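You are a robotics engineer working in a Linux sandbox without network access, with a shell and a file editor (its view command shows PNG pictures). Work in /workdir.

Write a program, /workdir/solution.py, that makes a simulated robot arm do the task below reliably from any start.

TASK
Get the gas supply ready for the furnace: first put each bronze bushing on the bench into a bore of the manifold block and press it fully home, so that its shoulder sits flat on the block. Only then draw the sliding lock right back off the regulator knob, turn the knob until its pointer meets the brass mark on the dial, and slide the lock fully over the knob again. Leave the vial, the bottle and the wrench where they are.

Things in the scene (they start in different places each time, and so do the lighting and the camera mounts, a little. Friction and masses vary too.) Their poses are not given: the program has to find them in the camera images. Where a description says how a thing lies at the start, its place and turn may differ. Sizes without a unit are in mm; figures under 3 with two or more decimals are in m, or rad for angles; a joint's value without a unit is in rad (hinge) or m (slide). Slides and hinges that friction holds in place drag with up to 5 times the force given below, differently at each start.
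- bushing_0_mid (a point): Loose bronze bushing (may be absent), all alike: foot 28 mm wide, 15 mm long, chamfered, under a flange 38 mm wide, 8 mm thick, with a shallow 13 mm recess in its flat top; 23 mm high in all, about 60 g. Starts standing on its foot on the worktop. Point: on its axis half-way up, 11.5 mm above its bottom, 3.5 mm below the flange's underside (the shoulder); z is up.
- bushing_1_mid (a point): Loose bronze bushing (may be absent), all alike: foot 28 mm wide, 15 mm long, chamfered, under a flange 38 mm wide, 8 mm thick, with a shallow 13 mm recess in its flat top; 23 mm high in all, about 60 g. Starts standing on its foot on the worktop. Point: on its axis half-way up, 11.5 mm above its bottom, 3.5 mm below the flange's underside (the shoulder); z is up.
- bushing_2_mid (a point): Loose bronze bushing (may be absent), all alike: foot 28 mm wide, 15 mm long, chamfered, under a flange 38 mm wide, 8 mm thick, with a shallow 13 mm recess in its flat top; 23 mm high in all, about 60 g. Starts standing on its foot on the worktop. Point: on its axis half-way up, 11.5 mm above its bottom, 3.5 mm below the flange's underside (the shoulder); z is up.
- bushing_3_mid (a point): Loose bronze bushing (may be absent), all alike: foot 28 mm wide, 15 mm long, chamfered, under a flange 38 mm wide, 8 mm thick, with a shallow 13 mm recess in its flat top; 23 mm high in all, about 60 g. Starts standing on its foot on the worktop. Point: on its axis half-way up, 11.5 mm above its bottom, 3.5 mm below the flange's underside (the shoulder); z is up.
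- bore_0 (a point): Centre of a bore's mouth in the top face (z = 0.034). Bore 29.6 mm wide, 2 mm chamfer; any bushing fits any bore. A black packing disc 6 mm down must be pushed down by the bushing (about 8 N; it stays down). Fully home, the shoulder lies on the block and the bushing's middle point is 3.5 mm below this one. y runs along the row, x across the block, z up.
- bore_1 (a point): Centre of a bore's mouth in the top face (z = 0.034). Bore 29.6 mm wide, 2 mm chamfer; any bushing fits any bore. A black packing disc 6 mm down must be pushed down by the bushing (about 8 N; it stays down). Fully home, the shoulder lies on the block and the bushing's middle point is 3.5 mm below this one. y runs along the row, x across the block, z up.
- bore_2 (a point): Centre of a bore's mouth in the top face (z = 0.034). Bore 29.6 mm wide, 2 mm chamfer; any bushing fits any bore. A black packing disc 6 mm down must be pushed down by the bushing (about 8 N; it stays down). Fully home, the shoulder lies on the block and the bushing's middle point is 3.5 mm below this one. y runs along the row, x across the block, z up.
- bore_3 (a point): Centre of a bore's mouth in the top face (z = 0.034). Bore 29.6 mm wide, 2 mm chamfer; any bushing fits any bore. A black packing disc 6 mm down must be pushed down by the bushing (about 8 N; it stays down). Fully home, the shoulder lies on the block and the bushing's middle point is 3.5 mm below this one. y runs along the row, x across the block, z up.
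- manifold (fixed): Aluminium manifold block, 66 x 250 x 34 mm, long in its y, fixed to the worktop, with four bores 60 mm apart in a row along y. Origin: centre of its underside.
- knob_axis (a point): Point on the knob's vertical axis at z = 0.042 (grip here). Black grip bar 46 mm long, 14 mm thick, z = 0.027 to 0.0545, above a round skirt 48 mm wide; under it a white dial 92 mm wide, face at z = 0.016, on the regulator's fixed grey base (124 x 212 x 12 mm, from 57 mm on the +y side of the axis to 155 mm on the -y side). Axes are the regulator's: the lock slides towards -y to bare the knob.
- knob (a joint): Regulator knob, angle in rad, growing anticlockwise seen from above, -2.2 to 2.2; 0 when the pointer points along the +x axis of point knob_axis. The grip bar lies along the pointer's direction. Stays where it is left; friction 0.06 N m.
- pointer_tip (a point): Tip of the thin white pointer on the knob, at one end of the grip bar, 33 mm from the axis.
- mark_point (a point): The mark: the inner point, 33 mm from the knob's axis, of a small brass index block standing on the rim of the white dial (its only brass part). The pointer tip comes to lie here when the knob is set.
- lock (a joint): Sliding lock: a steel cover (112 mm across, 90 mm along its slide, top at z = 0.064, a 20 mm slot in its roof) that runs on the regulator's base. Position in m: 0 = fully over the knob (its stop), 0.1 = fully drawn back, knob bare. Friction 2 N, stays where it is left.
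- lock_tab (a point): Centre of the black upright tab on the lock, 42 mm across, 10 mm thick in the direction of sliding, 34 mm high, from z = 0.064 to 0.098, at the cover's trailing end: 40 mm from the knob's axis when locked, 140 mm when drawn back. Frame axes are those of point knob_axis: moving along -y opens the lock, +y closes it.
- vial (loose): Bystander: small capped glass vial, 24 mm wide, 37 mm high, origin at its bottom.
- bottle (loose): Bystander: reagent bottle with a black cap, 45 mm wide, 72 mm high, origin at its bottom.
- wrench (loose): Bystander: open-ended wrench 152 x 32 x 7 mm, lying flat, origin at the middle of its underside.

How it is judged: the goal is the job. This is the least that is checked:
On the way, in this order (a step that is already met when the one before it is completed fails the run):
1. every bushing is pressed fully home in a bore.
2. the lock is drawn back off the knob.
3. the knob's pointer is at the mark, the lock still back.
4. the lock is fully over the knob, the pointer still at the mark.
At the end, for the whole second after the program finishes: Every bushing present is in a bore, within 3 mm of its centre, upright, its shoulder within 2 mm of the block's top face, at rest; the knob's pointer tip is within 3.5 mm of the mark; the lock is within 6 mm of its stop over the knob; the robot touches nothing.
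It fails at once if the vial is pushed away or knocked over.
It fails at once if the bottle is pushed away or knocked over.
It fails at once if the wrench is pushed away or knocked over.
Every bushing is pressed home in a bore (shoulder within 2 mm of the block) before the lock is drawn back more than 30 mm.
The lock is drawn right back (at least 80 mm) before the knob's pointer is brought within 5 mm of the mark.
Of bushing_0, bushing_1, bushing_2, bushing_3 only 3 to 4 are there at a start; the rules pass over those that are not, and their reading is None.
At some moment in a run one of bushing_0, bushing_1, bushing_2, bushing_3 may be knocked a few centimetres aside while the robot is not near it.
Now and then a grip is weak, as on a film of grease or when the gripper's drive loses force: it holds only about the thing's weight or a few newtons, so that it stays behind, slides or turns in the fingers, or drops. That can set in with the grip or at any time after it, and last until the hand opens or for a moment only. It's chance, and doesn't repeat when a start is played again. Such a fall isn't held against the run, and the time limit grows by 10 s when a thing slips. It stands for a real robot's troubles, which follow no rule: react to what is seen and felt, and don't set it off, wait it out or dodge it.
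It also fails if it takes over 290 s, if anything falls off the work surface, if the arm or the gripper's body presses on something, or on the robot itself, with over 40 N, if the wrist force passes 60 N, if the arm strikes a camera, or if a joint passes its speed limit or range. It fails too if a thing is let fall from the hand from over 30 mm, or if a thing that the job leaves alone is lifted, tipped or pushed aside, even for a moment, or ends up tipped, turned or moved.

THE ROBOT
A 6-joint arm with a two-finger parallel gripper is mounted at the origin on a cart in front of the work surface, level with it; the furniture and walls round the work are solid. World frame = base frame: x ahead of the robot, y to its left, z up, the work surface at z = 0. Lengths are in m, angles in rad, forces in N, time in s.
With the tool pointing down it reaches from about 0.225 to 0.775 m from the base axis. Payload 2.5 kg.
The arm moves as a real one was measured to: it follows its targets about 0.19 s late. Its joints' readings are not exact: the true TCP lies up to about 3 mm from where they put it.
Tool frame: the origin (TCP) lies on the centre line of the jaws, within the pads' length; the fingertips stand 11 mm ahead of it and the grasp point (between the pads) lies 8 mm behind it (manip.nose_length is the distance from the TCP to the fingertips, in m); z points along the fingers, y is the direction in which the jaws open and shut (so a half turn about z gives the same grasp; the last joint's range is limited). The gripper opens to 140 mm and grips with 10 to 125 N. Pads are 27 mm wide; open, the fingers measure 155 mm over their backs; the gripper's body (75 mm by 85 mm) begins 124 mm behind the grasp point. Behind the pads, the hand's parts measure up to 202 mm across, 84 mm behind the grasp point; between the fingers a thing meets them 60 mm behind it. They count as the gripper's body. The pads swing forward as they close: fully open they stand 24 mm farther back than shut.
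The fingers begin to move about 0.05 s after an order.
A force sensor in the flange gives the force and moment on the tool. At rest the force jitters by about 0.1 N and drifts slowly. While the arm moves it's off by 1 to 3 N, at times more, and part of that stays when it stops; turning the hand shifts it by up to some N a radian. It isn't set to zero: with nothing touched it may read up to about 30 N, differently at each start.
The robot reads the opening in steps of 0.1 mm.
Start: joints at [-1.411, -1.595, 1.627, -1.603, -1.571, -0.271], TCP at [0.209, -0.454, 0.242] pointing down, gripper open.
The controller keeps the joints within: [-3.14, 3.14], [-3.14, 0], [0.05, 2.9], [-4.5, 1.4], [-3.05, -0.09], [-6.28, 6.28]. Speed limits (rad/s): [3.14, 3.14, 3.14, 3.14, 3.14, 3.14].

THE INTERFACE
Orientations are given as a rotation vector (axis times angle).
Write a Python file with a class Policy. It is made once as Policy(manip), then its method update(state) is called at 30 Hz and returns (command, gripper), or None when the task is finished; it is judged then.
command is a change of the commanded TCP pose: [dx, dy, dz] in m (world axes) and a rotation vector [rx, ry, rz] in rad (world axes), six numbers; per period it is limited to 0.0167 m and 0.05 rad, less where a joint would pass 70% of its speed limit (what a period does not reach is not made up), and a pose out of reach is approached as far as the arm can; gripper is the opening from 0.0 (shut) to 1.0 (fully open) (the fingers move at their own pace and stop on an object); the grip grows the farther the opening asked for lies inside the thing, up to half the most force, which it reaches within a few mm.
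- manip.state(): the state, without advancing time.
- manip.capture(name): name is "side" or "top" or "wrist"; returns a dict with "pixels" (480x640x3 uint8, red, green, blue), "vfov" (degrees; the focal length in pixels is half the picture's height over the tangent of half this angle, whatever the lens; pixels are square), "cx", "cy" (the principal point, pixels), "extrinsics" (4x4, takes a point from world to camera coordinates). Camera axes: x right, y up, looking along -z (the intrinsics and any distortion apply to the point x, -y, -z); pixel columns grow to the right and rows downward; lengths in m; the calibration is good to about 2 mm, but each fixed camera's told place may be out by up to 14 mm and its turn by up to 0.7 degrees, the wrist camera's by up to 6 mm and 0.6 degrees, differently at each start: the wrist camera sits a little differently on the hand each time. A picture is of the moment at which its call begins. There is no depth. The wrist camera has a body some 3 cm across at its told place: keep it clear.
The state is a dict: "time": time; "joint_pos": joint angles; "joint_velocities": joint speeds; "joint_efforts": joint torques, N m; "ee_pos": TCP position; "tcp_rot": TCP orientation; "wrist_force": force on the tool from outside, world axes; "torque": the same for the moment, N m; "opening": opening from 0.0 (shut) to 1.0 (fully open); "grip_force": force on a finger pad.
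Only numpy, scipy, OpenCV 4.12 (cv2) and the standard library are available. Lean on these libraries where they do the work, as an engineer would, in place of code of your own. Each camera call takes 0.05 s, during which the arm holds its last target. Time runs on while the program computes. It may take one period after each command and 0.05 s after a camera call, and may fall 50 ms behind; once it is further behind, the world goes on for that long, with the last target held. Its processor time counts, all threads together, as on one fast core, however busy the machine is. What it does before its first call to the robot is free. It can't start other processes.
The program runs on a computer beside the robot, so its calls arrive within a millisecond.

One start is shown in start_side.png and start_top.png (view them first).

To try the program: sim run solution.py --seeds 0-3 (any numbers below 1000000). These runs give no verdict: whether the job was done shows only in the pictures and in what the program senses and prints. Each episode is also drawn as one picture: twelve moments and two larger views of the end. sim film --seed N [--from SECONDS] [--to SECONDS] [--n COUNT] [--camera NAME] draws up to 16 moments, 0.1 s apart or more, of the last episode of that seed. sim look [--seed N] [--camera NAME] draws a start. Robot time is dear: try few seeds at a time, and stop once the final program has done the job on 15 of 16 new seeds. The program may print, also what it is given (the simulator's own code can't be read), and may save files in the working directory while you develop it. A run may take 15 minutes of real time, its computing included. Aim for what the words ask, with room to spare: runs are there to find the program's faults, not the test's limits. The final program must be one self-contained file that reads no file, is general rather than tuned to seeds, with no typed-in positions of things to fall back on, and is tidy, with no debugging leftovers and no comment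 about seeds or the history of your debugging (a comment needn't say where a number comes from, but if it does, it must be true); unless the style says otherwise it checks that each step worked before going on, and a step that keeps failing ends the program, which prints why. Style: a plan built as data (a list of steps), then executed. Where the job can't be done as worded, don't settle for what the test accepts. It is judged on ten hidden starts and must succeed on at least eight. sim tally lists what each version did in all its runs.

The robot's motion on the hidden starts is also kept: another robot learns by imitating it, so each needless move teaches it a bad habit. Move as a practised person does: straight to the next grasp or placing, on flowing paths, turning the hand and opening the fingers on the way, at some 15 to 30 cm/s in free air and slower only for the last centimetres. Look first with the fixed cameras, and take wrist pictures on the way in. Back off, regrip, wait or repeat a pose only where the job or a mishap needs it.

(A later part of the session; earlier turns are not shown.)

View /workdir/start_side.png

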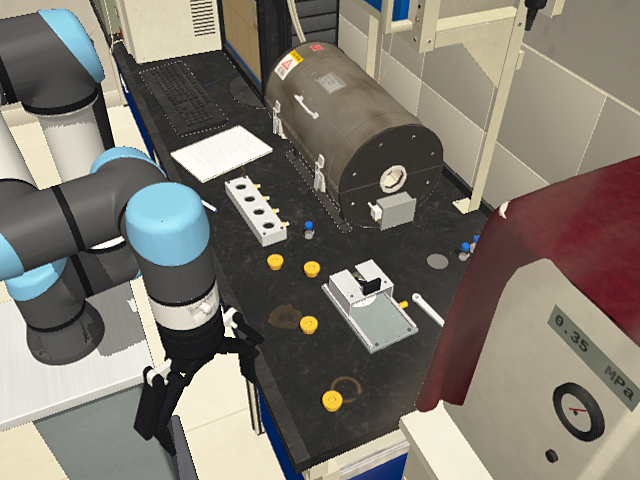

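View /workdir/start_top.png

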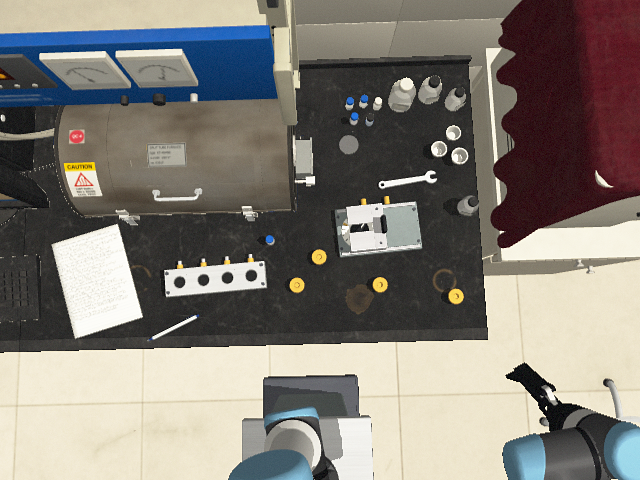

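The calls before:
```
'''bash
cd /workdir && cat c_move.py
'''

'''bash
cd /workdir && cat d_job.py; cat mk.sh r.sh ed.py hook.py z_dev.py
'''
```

```text
# ---------------------------------------------------------------------------------------------------- moving

INWARD = -np.pi                 # yaw with the wrist camera on the robot's side and the jaws along the furnace
YAW_RANGE = (-5.6, 1.0)         # what the last joint allows everywhere over the bench
OUT_OF_VIEW = np.array([0.3, -0.25, 0.2, INWARD, 0])    # leaves the bench open to the top camera
SET_DOWN_X = 0.42               # a bushing is set down no nearer to the robot, so that it cannot roll off the bench
SPEED, ACCELERATION = 0.27, 0.8
POSE_METRIC = np.array([1, 1, 1, 0.23, 0.46])           # the length of path that a change of pose counts as

Route = namedtuple("Route", "times poses progress")


def attitude(pose):
    """The tool's rotation at a pose."""
    return Rotation.from_euler("ZXY", [pose[3], np.pi, -pose[4]])


def patch(xs, ys, top):
    """Points (x, y, top) that cover a rectangle."""
    x, y = (np.linspace(*span, int((span[1] - span[0]) / 0.012) + 2) for span in (xs, ys))
    return np.stack(np.meshgrid(x, y, [top]), -1).reshape(-1, 3)


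def disc(centre, radius, top):
    return np.r_[ring(radius, 12), [(0, 0, 0)]] + (centre[0], centre[1], top)


class Room:
    """The things on the bench, as points (x, y, height) on their tops, and the furniture."""

    def __init__(self, scene, without=None):
        block = np.r_[patch((-BLOCK_HALF[0], BLOCK_HALF[0]), (-BLOCK_HALF[1], BLOCK_HALF[1]), BLOCK_H),
                      np.concatenate([patch((0.04, 0.056), (y - 0.007, y + 0.007), 0.026) for y in BORE_Y])]
        lock = np.r_[patch((-COVER_HALF[0], COVER_HALF[0]), (-COVER_HALF[1], COVER_HALF[1]), COVER_H),
                     patch((-TAB_HALF[0], TAB_HALF[0]), (TAB_Y - TAB_HALF[1], TAB_Y + TAB_HALF[1]), TAB_TOP)]
        base = np.r_[patch((-BASE_X, BASE_X), BASE_Y, 0.02), disc((0, 0), SKIRT_R, BAR_TOP)]
        parts = [placed(scene.x[BLOCK], block), scene.on_lock(lock), scene.on_regulator(base)]
        self.fragile = np.zeros((0, 2))
        for pixel, height, radius, top in scene.bystanders:
            centre = scene.overview.locate(scene.x, pixel, height)
            parts.append(disc(centre, radius, top))
            self.fragile = np.r_[self.fragile, [centre[:2]]]
        for bushing in scene.bushings:
            if bushing is not without and bushing.status not in ("held", "lost"):
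                top = scene.top_of(bushing)
                parts.append(disc(top, FLANGE_R, top[2]))
        self.things = np.concatenate(parts)
        front = [(FURNACE_FRONT + FURNACE_R * (1 - np.cos(a)), FURNACE_AXIS_Z + FURNACE_R * np.sin(a))
                 for a in np.radians([12, 25, 38, 52, 70, 90])]
        furnace = [(x, y, z) for x, z in front for y in FURNACE_END + np.arange(0, 0.5, 0.025)]
        hood = [(HOOD_FRONT + max(d, 0), HOOD_SIDE + min(d, 0), HOOD_H) for d in np.arange(-0.2, 0.3, 0.025)]
        self.furniture = np.array(furnace + hood)

    @staticmethod
    def gaps(points, poses, opening, loaded=False, up_to=1.0):
        """For each slice of the hand: its level distances [pose, point], and its underside above the fingertips."""
        pads, knuckles = opening / 2 + 0.01, opening / 2 + 0.035
        # Each slice: how far up the hand, its middle and half size towards the camera, its half size along the jaws.
        slices = [(0, 0, PAD_HALF, pads), (0.025, 0, PAD_HALF, pads), (0.05, 0, 0.02, knuckles), (0.075, 0, 0.02, knuckles),
                  (0.1, 0, 0.02, 0.068), (0.135, 0, 0.038, 0.043), (0.19, 0, 0.038, 0.043), (0.205, 0.072, 0.02, 0.028),
                  (0.25, 0, 0.038, 0.043), (0.3, 0, 0.05, 0.05), (0.37, 0, 0.07, 0.07)]
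        if loaded:
            slices.append((-0.02, 0, FLANGE_R, FLANGE_R))
        offset = points[None, :, :2] - poses[:, None, :2]
        c, s = np.cos(poses[:, 3:4]), np.sin(poses[:, 3:4])
        x, y = offset[..., 0] * c + offset[..., 1] * s, abs(offset[..., 1] * c - offset[..., 0] * s)
        c, s = np.cos(poses[:, 4:5]), np.sin(poses[:, 4:5])
        for up, middle, half_x, half_y in slices:
            if up < up_to:
                yield np.maximum(abs(x - middle * c - up * s) - half_x, y - half_y), up * c - middle * s - half_x * abs(s)

    def clearance(self, poses, opening, points=None):
        """The level distance, at each pose, from the hand to the nearest thing that reaches up to it."""
        points = np.r_[self.things, self.furniture] if points is None else points
        return np.min([np.where(points[:, 2] > poses[:, 2:3] + underside - 0.002, gap, 1).min(1)
                       for gap, underside in self.gaps(points, poses, opening)], 0)

    def headroom(self, poses, opening, loaded):
        """The lowest fingertip height, at each pose, that passes over everything with a margin."""
        near = (self.things[:, :2] > poses[:, :2].min(0) - 0.1) & (self.things[:, :2] < poses[:, :2].max(0) + 0.1)
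        points = np.r_[self.things[near.all(1)], np.c_[poses[:, :2], 0 * poses[:, 0]]]
        return 0.012 + np.max([np.where(gap < 0.01, points[:, 2] - underside, 0).max(1)
                               for gap, underside in self.gaps(points, poses, opening, loaded, 0.11)], 0)

    def awkwardness(self, poses, opening):
        """A cost for poses that come close to something or that the arm can hardly take."""
        lean = np.sin(poses[:, 4:5]) * np.c_[np.cos(poses[:, 3]), np.sin(poses[:, 3])]
        wrist = np.linalg.norm(poses[:, :2] + 0.36 * lean, axis=1)
        return (np.maximum(0.012 - self.clearance(poses, opening), 0) + np.maximum(abs(wrist - 0.53) - 0.21, 0)
                + np.maximum(abs(poses[:, 3] - np.mean(YAW_RANGE)) - np.ptp(YAW_RANGE) / 2, 0))

    def route(self, start, goal, opening, loaded, drop, end_speed, lowest):
        """An arch from start to goal: straight up until clear, over or round things, straight down for `drop`."""
        u = np.linspace(0, 1, 41)
        across = ease(u)
        span = goal - start
        distance = np.linalg.norm(span[:2])
        sideways = np.array([-span[1], span[0]]) / max(distance, 0.2)
        weights = np.c_[(1 - u) ** 3, 3 * u * (1 - u) ** 2, 3 * u * u * (1 - u), u ** 3]
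        lifts = np.stack(np.meshgrid(*[np.arange(0, 0.16, 0.008)] * 2), -1).reshape(-1, 2)
        options = []
        for bow in (0, 0.025, -0.025, 0.05, -0.05, 0.09, -0.09):
            poses = start + across[:, None] * span
            poses[:, 3:] = start[3:] + np.minimum(1.1 * across, 1)[:, None] * span[3:]
            poses[:, :2] += (4 * bow * across * (1 - across))[:, None] * sideways
            least = np.maximum(self.headroom(poses, opening, loaded), lowest)
            first, last = max(start[2], least[0]), max(goal[2] + drop, least[-1])
            bulge = min(0.15 * distance, 0.03)      # keeps the bends round
            tops = np.maximum(lifts + (first, last), [first + bulge * (first < last + 0.08),
                                                      last + max(bulge, 0.6 * (first - last))])
            heights = np.c_[np.full(len(tops), first), tops, np.full(len(tops), last)] @ weights.T
            cost = abs(np.diff(heights)).sum(1) + 100 * np.maximum(least - heights, 0).max(1) + 0.1 * tops.sum(1)
            poses[:, 2] = heights[cost.argmin()]
            cost = cost.min() + 2 * np.linalg.norm(np.diff(poses[:, :2], axis=0), axis=1).sum()
            room = self.clearance(poses, opening, self.furniture)
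            cost += 30 * max(min(room[0], room[-1], 0.02) - room.min(), 0)
            if loaded and len(self.fragile):        # do not carry a thing over glassware
                apart = np.linalg.norm(poses[:, None, :2] - self.fragile, axis=-1)
                cost += 4 * np.maximum(np.minimum(apart[[0, -1]].min(0), 0.06) - apart.min(0), 0).sum()
            options.append((cost, poses))
        arch = min(options, key=lambda option: option[0])[1]
        poses = np.r_[np.linspace(start, arch[0], 8)[:-1], arch, np.linspace(arch[-1], goal, 12)[1:]]
        progress = np.r_[np.zeros(7), across, np.ones(11)]
        return self.timed(poses, progress, end_speed)

    @staticmethod
    def timed(poses, progress, end_speed):
        """Give a path its times: limited speed and acceleration, easing off over the last centimetres."""
        along = np.r_[0, np.cumsum(np.linalg.norm(np.diff(poses, axis=0) * POSE_METRIC, axis=1) + 1e-9)]
        s = np.linspace(0, along[-1], max(int(along[-1] / 0.002), 8))
        path = np.stack([np.interp(s, along, column) for column in np.c_[poses, progress].T], 1)
        step = s[1]
        bend = np.linalg.norm(path[4:, :3] - 2 * path[2:-2, :3] + path[:-4, :3], axis=1) / (2 * step) ** 2
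        speed = np.minimum(SPEED, np.sqrt(1.5 * ACCELERATION / (np.pad(bend, 2) + 1e-6)))
        speed = np.minimum(speed, 0.035 + end_speed + 3.5 * (s[-1] - s))
        speed[0], speed[-1] = 0, end_speed
        speed = np.sqrt((speed ** 2 + 2 * ACCELERATION * abs(s[:, None] - s)).min(1))
        times = np.r_[0, np.cumsum(2 * step / (speed[1:] + speed[:-1]))]
        return Route(times, path[:, :5], path[:, 5])


class Hand:
    """The commanded and the measured state of the hand."""

    def __init__(self, manip):
        state = manip.state()
        self.nose = manip.nose_length
        self.forces = deque(maxlen=5)
        self.time, self.tip, self.rotation = state["time"], None, None
        self.motion = np.zeros((2, 3))      # velocity (of the point at the origin) and spin of the hand as a body
        self.pose = np.array([0, 0, 0, np.mean(YAW_RANGE), 0])
        self.read(state)
        self.pose, self.target_opening = self.measured.copy(), self.opening

    def read(self, state):
        rotation, elapsed = Rotation.from_rotvec(state["tcp_rot"]), state["time"] - self.time
        axes = rotation.as_matrix()
        tip = state["ee_pos"] + self.nose * axes[:, 2]
        if elapsed > 0.01:
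            spin = (rotation * self.rotation.inv()).as_rotvec() / elapsed
            self.motion = np.array([(tip - self.tip) / elapsed - np.cross(spin, tip), spin])
        self.time, self.tip, self.rotation = state["time"], tip, rotation
        self.elapsed = np.clip(elapsed, PERIOD, 0.1)
        yaw = self.pose[3] + wrap(np.arctan2(axes[0, 1], -axes[1, 1]) - self.pose[3])
        self.measured = np.r_[tip, yaw, -np.arcsin(axes[2, 0])]
        self.opening = state["opening"] * FULL_OPENING
        self.grip_force = state["grip_force"]  # DEV
        self.force = np.array(state["wrist_force"])
        self.forces.append(self.force)

    def holds(self, width):
        """Whether a thing this wide is between the fingers, which read some 5 mm less as they flex in a full grip."""
        return -0.008 < self.opening - width < 0.003

    def resting_force(self):
        return np.mean(self.forces, 0)

    def steer(self, pose):
        """The command that moves towards a pose, no faster than the joints can follow."""
        change = pose - self.pose
        swing = np.linalg.norm(change[:2]) / np.linalg.norm(self.pose[:2])
        load = max(np.linalg.norm(change[:3]) / 0.014, np.linalg.norm(change[3:]) / 0.048,
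                   (np.linalg.norm(change[3:]) + swing) / 0.066, 1)
        old, self.pose = self.pose, self.pose + change / load
        before, after = attitude(old), attitude(self.pose)
        shift = self.pose[:3] - old[:3] - self.nose * (after.apply(UP) - before.apply(UP))
        return np.r_[shift, (after * before.inv()).as_rotvec()], self.target_opening / FULL_OPENING

    def hold(self):
        return self.steer(self.pose)
```

```text
# ---------------------------------------------------------------------------------------------------- the job

GRIP_Z = 0.0175                 # fingertip height for taking a bushing: on the flange, just above its shoulder
TAB_GRIP_Z, BAR_GRIP_Z = 0.072, 0.033
BUSHING_OPENING, NARROW_OPENING, LOOKING_OPENING = 0.05, 0.03, 0.1
SQUEEZE = 0.012                 # how far inside a thing the fingers are sent for a full grip
DISC_STROKE = SHOULDER_Z - DISC_DEPTH
GLANCE_EVERY = 0.3
FORCE_CAP = 48

Step = namedtuple("Step", "name action arguments tries")
Stop = namedtuple("Stop", "past stroke")    # how far past its expected place a stop came, and after how much drag


class Load:
    """Where a gripped bushing sits in the hand, kept as its pixel in the wrist picture taken at the grip."""

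    def __init__(self, scene, hand, bushing):
        self.scene, self.tip, self.yaw = scene, hand.tip, hand.measured[3]
        self.view = scene.glance(loaded=True)
        top = self.tip + turn(self.yaw) @ ((scene.top_of(bushing) - self.tip) @ turn(self.yaw) * (1, 0, 1))
        self.pixel, self.height = scene.see_gripped(self.view, top), top[2]

    def top(self):
        return self.view.locate(self.scene.x, self.pixel, self.height)

    def offset(self, yaw):
        """From the fingertips to the bushing's top, with the hand turned to this yaw."""
        return turn(yaw - self.yaw) @ (self.top() - self.tip)

    def has_yielded(self, view):
        """Whether pushing has made it slide up the pads, which moves it down the picture."""
        seen = self.scene.flange_pixel(view, self.top(), self.view)
        print("   in hand", None if seen is None else np.round(seen - self.pixel, 2), np.round(self.offset(0) * 1000, 2))  # DEV
        return seen is None or seen[1] - self.pixel[1] > 1.2


class Policy:
    def __init__(self, manip):
        self.hand = Hand(manip)
        self.scene = Scene(manip, self.hand)
        self.load = None
        self.pointer = self.mark = None
        self.marks = []
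        self.job = self.execute()

    def update(self, state):
        self.hand.read(state)
        return next(self.job, None)

    def plan(self):
        """The bushings go nearest first, each to the farthest free bore; a spare bore is one by the furnace."""
        scene = self.scene
        bushings = sorted(scene.bushings, key=lambda b: np.linalg.norm(scene.top_of(b) - self.hand.tip))
        bores = sorted(range(len(BORE_Y)), key=lambda i: (self.lean_for(i), scene.bore(i)[1]))
        bores[:len(bushings)] = sorted(bores[:len(bushings)], key=lambda i: -scene.bore(i)[1])
        return [
            *(Step(f"seat bushing {n}", self.seat, (bushing, bores), 8) for n, bushing in enumerate(bushings, 1)),
            Step("make sure that no bushing is left", self.clear_bench, (bores,), 8),
            Step("draw the lock back", self.slide_lock, (LOCK_TRAVEL,), 5),
            Step("turn the knob to the mark", self.set_knob, (), 5),
            Step("slide the lock over the knob", self.slide_lock, (0.0,), 5),
            Step("withdraw", self.withdraw, (), 1),
        ]

    def execute(self):
        try:
            self.scene.survey()
        except Setback as setback:
            print(f"Stopped: {setback}.")
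            return
        self.scene.glance()
        for step in self.plan():
            for _ in range(step.tries):
                try:
                    yield from step.action(*step.arguments)
                except Setback as setback:
                    reason = str(setback)
                    print(f"{self.hand.time:5.1f} s  could not {step.name}: {reason}")
                    yield self.hand.hold()
                else:
                    print(f"{self.hand.time:5.1f} s  done: {step.name}")
                    break
            else:
                print(f"Stopped after {step.tries} tries to {step.name}: {reason}.")
                return

    # Basic moves. Each is a generator of commands, one per period.

    def travel(self, goal, room, opening=None, drop=0.02, end_speed=0.0, lowest=0.0, watch=None, guard=None):
        """Move in one arch to goal(), which pictures taken on the way keep refining.

        The fingers take on `opening` once they are clear; without one they are carrying a bushing.
        watch(view) sees each picture. guard(progress) is asked each period and may end the move by returning True.
        Returns whether the goal was reached.
        """
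        hand, planned, loaded = self.hand, goal(), opening is None
        width = hand.opening if loaded else opening if hand.pose[2] > 0.15 else max(opening, hand.opening)
        route = room.route(hand.pose, planned, width, loaded, drop, end_speed, lowest)
        # The pictures are timed back from the end, where the hand is slow and near and they count most.
        glances = list(np.arange(route.times[-1] - 0.06, 0.1, -GLANCE_EVERY))
        correction, clock, zero = np.zeros(5), 0.0, hand.resting_force()
        while clock < route.times[-1] or np.abs(goal() - hand.pose).max() > 3e-4:
            clock += hand.elapsed if clock else PERIOD
            if glances and clock > glances[-1]:
                glances.pop()
                view = self.scene.glance(loaded)
                if watch:
                    watch(view)
            progress = np.interp(clock, route.times, route.progress)
            if guard and guard(progress):
                return False
            if not loaded and np.interp(clock - LAG, route.times, route.progress) > 0:
                hand.target_opening = opening
            if clock < 0.5:
                zero = hand.resting_force()
            elif np.linalg.norm(hand.force - zero) > 14:
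                yield hand.steer(hand.measured + (0, 0, 0.003, 0, 0))
                yield from self.shift(hand.measured + (0, 0, 0.015, 0, 0))
                raise Setback("the hand met something on its way")
            correction += 0.4 * (goal() - planned - correction)
            pose = np.array([np.interp(clock, route.times, column) for column in route.poses.T])
            yield hand.steer(pose + min(1.3 * progress, 1) * correction)
        return True

    def shift(self, goal, speed=0.1):
        """A short straight move."""
        hand, start = self.hand, self.hand.pose
        duration = max(1.5 * np.linalg.norm((goal - start) * POSE_METRIC) / speed, 0.2)
        for u in np.linspace(0, 1, int(duration / PERIOD) + 2)[1:]:
            yield hand.steer(start + ease(u) * (goal - start))

    def arrive(self, within=0.001):
        """Let the arm catch up with its command."""
        hand = self.hand
        for _ in range(25):
            if np.linalg.norm((hand.measured - hand.pose) * POSE_METRIC) < within:
                return
            yield hand.hold()
        yield hand.steer(hand.measured)
        raise Setback("the arm did not get there")

    def fingers(self, opening):
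        """Set the opening and wait until the fingers have stopped."""
        hand = self.hand
        hand.target_opening = opening
        recent = deque(maxlen=3)
        for i in range(40):
            yield hand.hold()
            recent.append(hand.opening)
            if abs(hand.opening - opening) < 0.0015 or (i > 2 and np.ptp(recent) < 0.0003):
                return

    def grip(self, width, what):
        """Close on a thing of this width. Returns the force reading from before the touch."""
        hand = self.hand
        yield from self.arrive(0.002)
        opening, zero = hand.target_opening, hand.resting_force()
        for inside in (-0.001, -0.001, 0.001, 0.003, 0.005):     # meet the thing gently
            hand.target_opening = width - inside
            yield hand.hold()
        yield from self.fingers(max(width - SQUEEZE, 0))
        print(f'   grip {hand.opening*1000:.1f} {hand.grip_force:.1f}')  # DEV
        if not hand.holds(width):
            found = hand.opening
            yield from self.fingers(opening)
            raise Setback(f"the fingers closed to {1000 * found:.0f} mm, which is not the {what}")
        return zero

    def check_hold(self, width):
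        if not self.hand.holds(width):
            raise Setback("the bushing slipped from the fingers")

    @staticmethod
    def give(force):
        """One period's yielding to an unwanted force."""
        size = np.linalg.norm(force)
        return force / max(size, 1e-6) * np.clip((size - 4) * 8e-5, 0, 0.004) * PERIOD

    def push(self, direction, length, zero, top_speed, slack=0.002, stroke=np.inf, firm=0.0, held=None):
        """Push along a line, giving way to side forces, up to a hard stop; None if none comes or `held` is lost.

        The stop is expected after `length`, give or take `slack`, or sooner, `stroke` after a drag sets in.
        It is felt as a force well above that drag, and of at least `firm`.
        """
        hand = self.hand
        end = hand.pose[:3] @ direction + length
        onset, drags, speed = None, [0.0], 0.02
        while True:
            force = hand.force - zero
            against, reached = -force @ direction, hand.tip @ direction
            onset = reached if against < 3.5 or onset is None else onset
            left = min(end, onset + stroke) - reached
            if slack < left < slack + 0.005:
                drags.append(against)
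            enough = min(max(np.median(drags) + 10, firm), FORCE_CAP) if left < slack else FORCE_CAP
            if against > enough or reached > end + slack + 0.002 or (held and not hand.holds(held)):
                break
            pose = hand.pose.copy()
            lead = pose[:3] @ direction - reached
            creep = np.clip((FORCE_CAP + 2 - against) / 6000, 0.0015, 0.007)
            if against > np.median(drags) + 16 and speed > 0.01:     # met too soon: take back the command's lead
                pose[:3] -= max(lead - 0.001, 0) * direction
                top_speed = creep
            speed = min(speed + ACCELERATION * PERIOD, top_speed, creep + 4 * max(left - lead - slack, 0))
            pose[:3] += speed * PERIOD * direction + self.give(force + against * direction)
            yield hand.steer(pose)
        pose = hand.pose.copy()
        pose[:3] -= (pose[:3] @ direction - reached) * direction
        print(f"   push: past {(reached-end)*1000:.2f} stroke {(reached-onset)*1000:.1f} drag {np.median(drags):.1f} against {against:.1f} side {np.round(force+against*direction,1)} open {hand.opening*1000:.1f}")  # DEV
        yield hand.steer(pose)
        return Stop(reached - end, reached - onset) if against > enough else None

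    # The bushings.

    def lean_for(self, bore):
        """The lean that keeps the gripper's body off the furnace over this bore."""
        return float(np.clip((self.scene.bore(bore)[0] + 0.044 - FURNACE_FRONT) / 0.135, 0, 0.2))

    def seat(self, bushing, bores):
        """Bring a bushing from wherever it is now to being fully home in the first free one of `bores`."""
        if bushing.status == "held" and not self.hand.holds(2 * FLANGE_R):
            bushing.status = "lost"
        if bushing.status == "lost":
            yield from self.recover(bushing)
        bore = next((i for i in bores if all(b.bore != i for b in self.scene.bushings)), None)
        if bushing.status == "loose":
            yield from self.take(bushing, bore)
        if bushing.status == "held":
            yield from self.insert(bushing, bore)
        if bushing.status == "entered":
            yield from self.press(bushing)

    def clear_bench(self, bores):
        """Seat any bushing that the first look missed."""
        scene = self.scene
        if len(scene.bushings) < len(BORE_Y) and all(b.status == "seated" for b in scene.bushings):
            view = scene.capture("top")
            for point, pixel, _ in scene.standing(view)[:len(BORE_Y) - len(scene.bushings)]:
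                scene.add_bushing(view, point, pixel)
        for bushing in scene.bushings:
            yield from self.seat(bushing, bores)

    def take(self, bushing, bore):
        """Grip an upright bushing by its flange, the hand turned only as far as the things beside it require."""
        scene, hand = self.scene, self.hand
        if hand.time > scene.top_time + 1:
            scene.see_bushings(scene.capture("top"))

        def grasp(yaw):
            lean = self.lean_for(bore)
            return np.r_[scene.top_of(bushing)[:2], bushing.floor + GRIP_Z + 0.006 * lean, yaw, lean]

        def moved(progress):
            """Start anew if it has been knocked aside, and do not go down round it unseen."""
            if progress > 0.999 and hand.pose[2] < scene.top_of(bushing)[2] + 0.02 and hand.time > bushing.seen + 0.8:
                scene.glance()
                if bushing.seen < hand.time:
                    bushing.status = "lost"
                    raise Setback("the bushing is not where it was")
            return bushing.moves != moves

        for _ in range(6):
            room, moves = Room(scene, without=bushing), bushing.moves
            yaws = INWARD + np.radians(np.arange(-90, 91, 7.5))
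            gaps = room.clearance(np.array([grasp(yaw) for yaw in yaws]), BUSHING_OPENING)
            best = np.argmax(np.minimum(gaps, 0.012) - 0.003 * abs(yaws - INWARD))
            opening = BUSHING_OPENING if gaps[best] > 0.003 else BUSHING_OPENING - 0.006
            print(f"   take at {np.round(grasp(yaws[best]),3).tolist()} gap {gaps[best]:.3f}")  # DEV
            if (yield from self.travel(lambda: grasp(yaws[best]), room, opening, drop=0.03, guard=moved)):
                break
        else:
            raise Setback("the bushing does not stay in one place")
        yield from self.grip(2 * FLANGE_R, "bushing")
        bushing.status = "held"
        self.load = Load(scene, hand, bushing)

    def insert(self, bushing, bore):
        """Carry the gripped bushing to a bore, push it in and let go."""
        scene, hand, load = self.scene, self.hand, self.load
        lean, hover = hand.pose[4], 0.003

        def goal():
            return np.r_[scene.bore(bore, z=BLOCK_H + BUSHING_H + hover) - load.offset(INWARD), INWARD, lean]

        def watch(view):
            if not view.brass_at(load.pixel):
                bushing.status = "lost"
                raise Setback("the bushing is no longer between the fingers")

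        yield from self.travel(goal, Room(scene), drop=0.012, end_speed=0.02, watch=watch,
                               guard=lambda _: self.check_hold(2 * FLANGE_R))
        stop = yield from self.push(-UP, SHOULDER_Z + hover, hand.resting_force(), 0.022, stroke=DISC_STROKE,
                                    held=2 * FLANGE_R)
        yielded = load.has_yielded(scene.capture("wrist"))
        bushing.status = "lost"         # until it is seen in the bore
        yield from self.fingers(BUSHING_OPENING)
        error = scene.seat_error(scene.glance(), bore)
        print("   yielded", yielded, "seat error", error)  # DEV
        if error is None:
            raise Setback("the bushing did not enter the bore")
        # It is home if it stopped at the right depth or, had it sunk in the fingers, after the disc's whole stroke.
        deep = stop and stop.past < 0.001 and (stop.past > -0.0015 or abs(stop.stroke - DISC_STROKE) < 0.001)
        scene.put_in_bore(bushing, bore, home=deep and not yielded and error < 0.002)

    def press(self, bushing):
        """Press a bushing that stands in a bore fully home with the fingertips."""
        scene, hand = self.scene, self.hand
        print(f"{hand.time:5.1f} s  the bushing may not be home: pressing it with the fingertips")
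        seated = scene.top_of(bushing)
        above = np.r_[seated + (DISC_STROKE + 0.005) * UP, INWARD, self.lean_for(bushing.bore)]
        if np.linalg.norm((hand.pose - above)[:2]) < 0.004 and abs(hand.pose[3] - INWARD) < 0.1:
            yield from self.shift(above)
        else:
            yield from self.travel(lambda: above, Room(scene), BUSHING_OPENING, drop=0.01)
        yield from self.arrive(0.002)
        yield from self.fingers(0.016)
        stop = yield from self.push(-UP, above[2] - seated[2], hand.resting_force(), 0.02, slack=0.004, firm=25)
        yield from self.shift(hand.pose + (0, 0, 0.012, 0, 0))
        yield from self.fingers(BUSHING_OPENING)
        error = scene.seat_error(scene.capture("wrist"), bushing.bore)
        print("   pressed", stop, error)  # DEV
        if not stop or abs(stop.past) > 0.004 or error is None or error > 0.003:
            bushing.status, bushing.bore, bushing.jammed = "lost", None, True
            raise Setback("pressing did not bring the bushing home")
        scene.put_in_bore(bushing, bushing.bore, home=True)

    # A bushing that got away.

    def recover(self, bushing):
        """Find a lost bushing and, unless it stands upright or in a bore, stand it up on the bench."""
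        scene = self.scene
        for _ in range(4):
            lie = yield from self.search()
            jammed, bushing.jammed = bushing.jammed, False
            if lie.floor == BLOCK_H - DISC_DEPTH and lie.tilt < 0.6 and not jammed:
                scene.put_in_bore(bushing, scene.nearest_bore(lie.centre), home=False)
                return
            if lie.tilt == 0:
                bushing.status, bushing.floor, bushing.seen = "loose", lie.floor, self.hand.time
                scene.reset(bushing.slot, lie.centre[:2], 0.002)
                return
            yield from self.tip_up(lie, min(lie.tilt, 1.4))
        raise Setback("the bushing cannot be stood up")

    def search(self):
        """Look for a stray bushing, from here if that will do, else from above it, and tell how it lies."""
        scene, hand = self.scene, self.hand
        yield from self.fingers(max(BUSHING_OPENING, hand.opening))
        near = hand.tip
        for attempt in range(6):
            yield from self.arrive()
            found, view = yield from self.stray_at_rest(near)
            if found:
                lie = scene.lie_of(view, *found)
                overhead = hand.opening > 0.8 * LOOKING_OPENING and np.linalg.norm((hand.tip - found[1])[:2]) < 0.06
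                if lie and (lie.tilt == 0 or overhead):
                    return lie
            found = found or scene.stray(scene.capture("top"), near)
            if found:
                near = found[1]
                lookout = np.r_[near + (0.06 + 0.01 * attempt) * UP, INWARD, 0]
            else:       # rise for a wider view, or draw the arm back out of the top camera's way
                lookout = np.r_[near[:2], 0.2, INWARD, 0] if attempt % 2 == 0 else OUT_OF_VIEW.copy()
            if lookout[1] > FURNACE_END - 0.12:
                lookout[0] = min(lookout[0], FURNACE_FRONT - 0.055)
            room = Room(scene)
            lookout[2] = max(lookout[2], room.headroom(lookout[None], LOOKING_OPENING, False)[0])
            yield from self.travel(lambda: lookout, room, LOOKING_OPENING, drop=0, lowest=0.06)
            yield from self.fingers(LOOKING_OPENING)
        raise Setback("the bushing is not to be found")

    def stray_at_rest(self, near):
        """What the wrist camera shows of a stray bushing once that has stopped rolling."""
        before = None
        for _ in range(25):
            view = self.scene.capture("wrist")
            found = self.scene.stray(view, near)
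            if not found or (before and np.linalg.norm(found[1] - before[1]) < 0.0007):
                break
            before = found
            for _ in range(4):
                yield self.hand.hold()
        return found, view

    def tip_up(self, lie, angle):
        """Grip a fallen bushing, tip it by `angle` towards upright by leaning the hand, and set it on the bench."""
        scene, hand = self.scene, self.hand
        print(f"{hand.time:5.1f} s  the bushing lies tilted by {np.degrees(lie.tilt):.0f} degrees: tipping it up")
        room, inverted = Room(scene), lie.tilt == np.pi
        width = 2 * (FOOT_R if inverted else FLANGE_R)
        options = []        # the grasp, the direction of the tilt, the lean at the end
        for direction in np.arange(0, 2 * np.pi, 0.5) if inverted else [lie.direction]:
            for half_turns, share in product(range(-4, 2), (0.2, 0.35, 0.5) if inverted else (0.2, 0.35, 0.5, 0.65)):
                swing = -angle if half_turns % 2 else angle
                yaw, lean = direction + half_turns * np.pi, share * swing
                if inverted:        # by the foot, the pads' corners just above the flange
                    tip = lie.centre + (0.0065 + PAD_HALF * abs(np.sin(lean))) * UP
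                else:
                    tip = lie.centre - 0.005 * (turn(yaw) @ (np.sin(lean), 0, np.cos(lean)))
                options.append((*tip, yaw, lean, direction, lean - swing))
        options = np.array(options)
        cost = (room.awkwardness(options[:, :5], width + 0.012) + 0.001 * abs(options[:, 3] - hand.pose[3])
                + 0.005 * abs(options[:, 6]))
        grasp, (direction, lean) = np.split(options[cost.argmin()], [5])
        print("   tip up", np.round(grasp, 3), lean, cost.min())  # DEV
        yield from self.travel(lambda: grasp, room, width + 0.012, drop=0.03)
        yield from self.grip(width, "bushing")

        rims = np.concatenate(bushing_parts(lie.tilt, direction)) + lie.centre - grasp[:3]
        height = -(attitude((0, 0, 0, 0, lean)) * attitude(grasp).inv()).apply(rims)[:, 2].min()
        spots = scene.free_spots + ([lie.centre[:2]] if lie.floor == 0 else [])
        options = np.array([(max(x, SET_DOWN_X), y, height + 0.005, grasp[3] + yaw, lean)
                            for x, y in spots for yaw in np.arange(-3, 3.1, 0.5)])
        crowded = np.maximum(0.02 - room.clearance(options * (1, 1, 0, 1, 0), width, room.things), 0)
        cost = (room.awkwardness(options, width + 0.02) + crowded + 0.001 * abs(options[:, 3] - grasp[3])
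                + 0.02 * np.linalg.norm(options[:, :2] - grasp[:2], axis=1))
        down = options[cost.argmin()]
        print("   down", np.round(down, 3), cost.min())  # DEV
        yield from self.travel(lambda: down, room, guard=lambda _: self.check_hold(width))
        yield from self.arrive()
        zero = hand.resting_force()
        while (hand.force - zero)[2] < 4 and hand.pose[2] > down[2] - 0.012:
            yield hand.steer(hand.pose - (0, 0, 0.008 * PERIOD, 0, 0))
        yield hand.steer(hand.measured)
        yield from self.fingers(BUSHING_OPENING + 0.006)
        yield from self.shift(hand.pose + (0, 0, 0.035, 0, 0))

    # The regulator.

    def note_dial(self, view):
        pointer, mark, doubt = self.scene.read_dial(view)
        print(f"   {self.hand.time:.2f} dial", pointer, mark, round(doubt, 3), np.round(self.scene.x[16:20], 4))  # DEV
        if pointer is not None:
            self.pointer = pointer
        if mark is not None and abs(mark) < KNOB_RANGE + 0.1:
            self.marks.append((mark, doubt ** -2))
            marks, weights = np.transpose(self.marks)
            self.mark = np.average(marks, weights=weights * (abs(marks - np.median(marks)) < 0.15) + 1e-6)

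    def slide_lock(self, position):
        """Take the lock by its tab, with the jaws along the slide, and move it to one of its stops."""
        scene, hand = self.scene, self.hand

        def tab():
            return np.r_[scene.on_lock((0, TAB_Y, TAB_GRIP_Z)), INWARD + wrap(scene.heading, np.pi), 0]

        def hand_position():
            return TAB_Y - local(scene.x[REGULATOR], hand.tip)[1]

        if np.linalg.norm((hand.pose - tab())[:3]) > 0.02:      # else the fingers are still astride it
            yield from self.travel(tab, Room(scene), NARROW_OPENING)
        zero = yield from self.grip(2 * TAB_HALF[1], "lock's tab")
        direction = turn(scene.heading)[:, 1] * (-1 if position else 1)
        stop = yield from self.push(direction, abs(position - hand_position()), zero, 0.15, held=2 * TAB_HALF[1])
        there = stop and abs(hand_position() - position) < 0.004
        scene.reset(LOCK, position if there else hand_position(), 0.001 if there else 0.004)
        yield from self.fingers(max(NARROW_OPENING, hand.opening + 0.01))
        if not there:
            raise Setback(f"{'it stuck' if stop else 'the grip gave way'} at about {1000 * scene.lock:.0f} mm")

    def set_knob(self):
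        """Take the knob by its bar and turn it, within its range, until the pointer meets the mark."""
        scene, hand = self.scene, self.hand
        self.note_dial(scene.glance())
        if self.pointer is None or self.mark is None:
            yield from self.travel(lambda: np.r_[scene.on_regulator((0, 0, 0.12)), INWARD, 0], Room(scene),
                                   BUSHING_OPENING, drop=0, watch=self.note_dial)
            if self.pointer is None or self.mark is None:
                raise Setback("the pointer or the mark is not to be seen")
        room = Room(scene)

        def grasp(angle, half_turns):
            return np.r_[scene.on_regulator((0, 0, BAR_GRIP_Z)), scene.heading + angle + half_turns * np.pi, 0]

        def cost(half_turns):
            sweep = np.linspace(grasp(self.pointer, half_turns), grasp(self.mark, half_turns), 15)
            gap = room.clearance(sweep, NARROW_OPENING, room.furniture).min()
            beyond = max(YAW_RANGE[0] - sweep[:, 3].min(), sweep[:, 3].max() - YAW_RANGE[1])
            return abs(sweep[0, 3] - hand.pose[3]) + abs(sweep[-1, 3] - INWARD) + 300 * max(0.015 - gap, beyond, 0)

        way = min(range(-3, 2), key=cost)
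        away = hand.pose - grasp(self.pointer, way)
        if np.linalg.norm(away[:3]) < 0.005 and abs(away[3]) < 0.8:     # the fingers are still astride it
            yield from self.shift(grasp(self.pointer, way), 0.2)
        else:
            yield from self.travel(lambda: grasp(self.pointer, way), room, NARROW_OPENING, watch=self.note_dial)
        zero = yield from self.grip(BAR_THICK, "knob's bar")
        start, end = hand.pose[3], grasp(self.mark, way)[3]
        for u in np.linspace(0, 1, int(max(0.5, 1.15 * abs(end - start)) / PERIOD))[1:]:
            if not hand.holds(BAR_THICK):
                break
            yield hand.steer(np.r_[hand.pose[:3] + self.give(hand.force - zero), start + ease(u) * (end - start), 0])
        yield from self.arrive(0.002)
        print("   knob force", np.round(hand.force - zero, 1), hand.opening, round(start, 2), round(end, 2))  # DEV
        yield from self.fingers(max(NARROW_OPENING, hand.opening + 0.01))
        self.pointer = None
        self.note_dial(scene.capture("wrist"))
        if self.pointer is None or abs(self.pointer - self.mark) > 0.05:
            raise Setback("the pointer is not at the mark")
        print("   knob error", round(self.pointer - self.mark, 3))  # DEV

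    def withdraw(self):
        yield from self.shift(self.hand.pose + (0, 0, 0.06, 0, 0), 0.2)
        yield from self.arrive(0.005)
cat a_head.py b_see.py c_move.py d_job.py z_dev.py > dev.py
cat a_head.py b_see.py c_move.py d_job.py | grep -v '# DEV$' > solution.py
sim run ${2:-dev.py} --seeds $1 | sed 's/np.float64//g' | tee -a all.log | grep -v "in hand\| dial \|drawn\|   grip"
def sub(fn,a,b,n=1):
    s=open(fn).read(); assert s.count(a)>=1,(fn,a); assert n==0 or s.count(a)==n,(s.count(a),a); open(fn,'w').write(s.replace(a,b))
def between(fn,a,b,new):
    s=open(fn).read(); i=s.index(a); j=s.index(b,i) if b else len(s); open(fn,'w').write(s[:i]+new+s[j:])
_Q = Policy
class Policy(_Q):
    def plan(s):
        p = super().plan(); b = p[0].arguments[0]
        def upset():
            b.status = 'lost'
            yield from s.travel(lambda: np.r_[s.scene.top_of(b)[:2], .08, INWARD, 0], Room(s.scene), .1, drop=0)
            lie = yield from s.search()
            yield from s.tip_up(lie._replace(direction=1.3), 1.25)
            if INVERT:
                lie = yield from s.search()
                yield from s.tip_up(lie, -1.4)
        return [Step('upset', upset, (), 1), p[0]]


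import pickle, time as _t
_P = Policy
class _M:
    def __init__(s, m): s.m = m; s.nose_length = m.nose_length; s.pics = []; s.owner = None
    def state(s): return s.m.state()
    def capture(s, n):
        c = s.m.capture(n); c['name'] = n; c['t'] = s.owner.hand.time; c['x'] = s.owner.scene.x.copy(); c['pose'] = s.owner.hand.measured.copy(); s.pics.append(c); return c
class Policy(_P):
    def __init__(s, m):
        s.mm = _M(m); s.mm.owner = s; s.log = []; super().__init__(s.mm)
    def update(s, st):
        try: r = super().update(st)
        except Exception:
            import traceback; traceback.print_exc(); print(traceback.format_exc()); r = None
        s.log.append((st, s.hand.pose.copy(), s.hand.measured.copy(), s.hand.target_opening))
        big = np.linalg.norm(st['wrist_force'] - s.log[0][0]['wrist_force']) > 52 and not hasattr(s, 'big')
        if big: s.big = 1
        if r is None: s.mm.capture('top'); s.mm.capture('side'); s.mm.capture('wrist')
        if r is None or big:
            fn = 'd/run_%d.pkl' % (s.scene.x[13] * 1e6); pickle.dump((s.log, [dict(p, pixels=cv2.imencode('.jpg', p['pixels'], [1, 97, cv2.IMWRITE_JPEG_SAMPLING_FACTOR, cv2.IMWRITE_JPEG_SAMPLING_FACTOR_444])[1]) for p in s.mm.pics]), open(fn, 'wb')); print(fn, np.round(s.scene.x[:6], 4), 'delay', round(s.scene.x[12], 4))
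        return r
```

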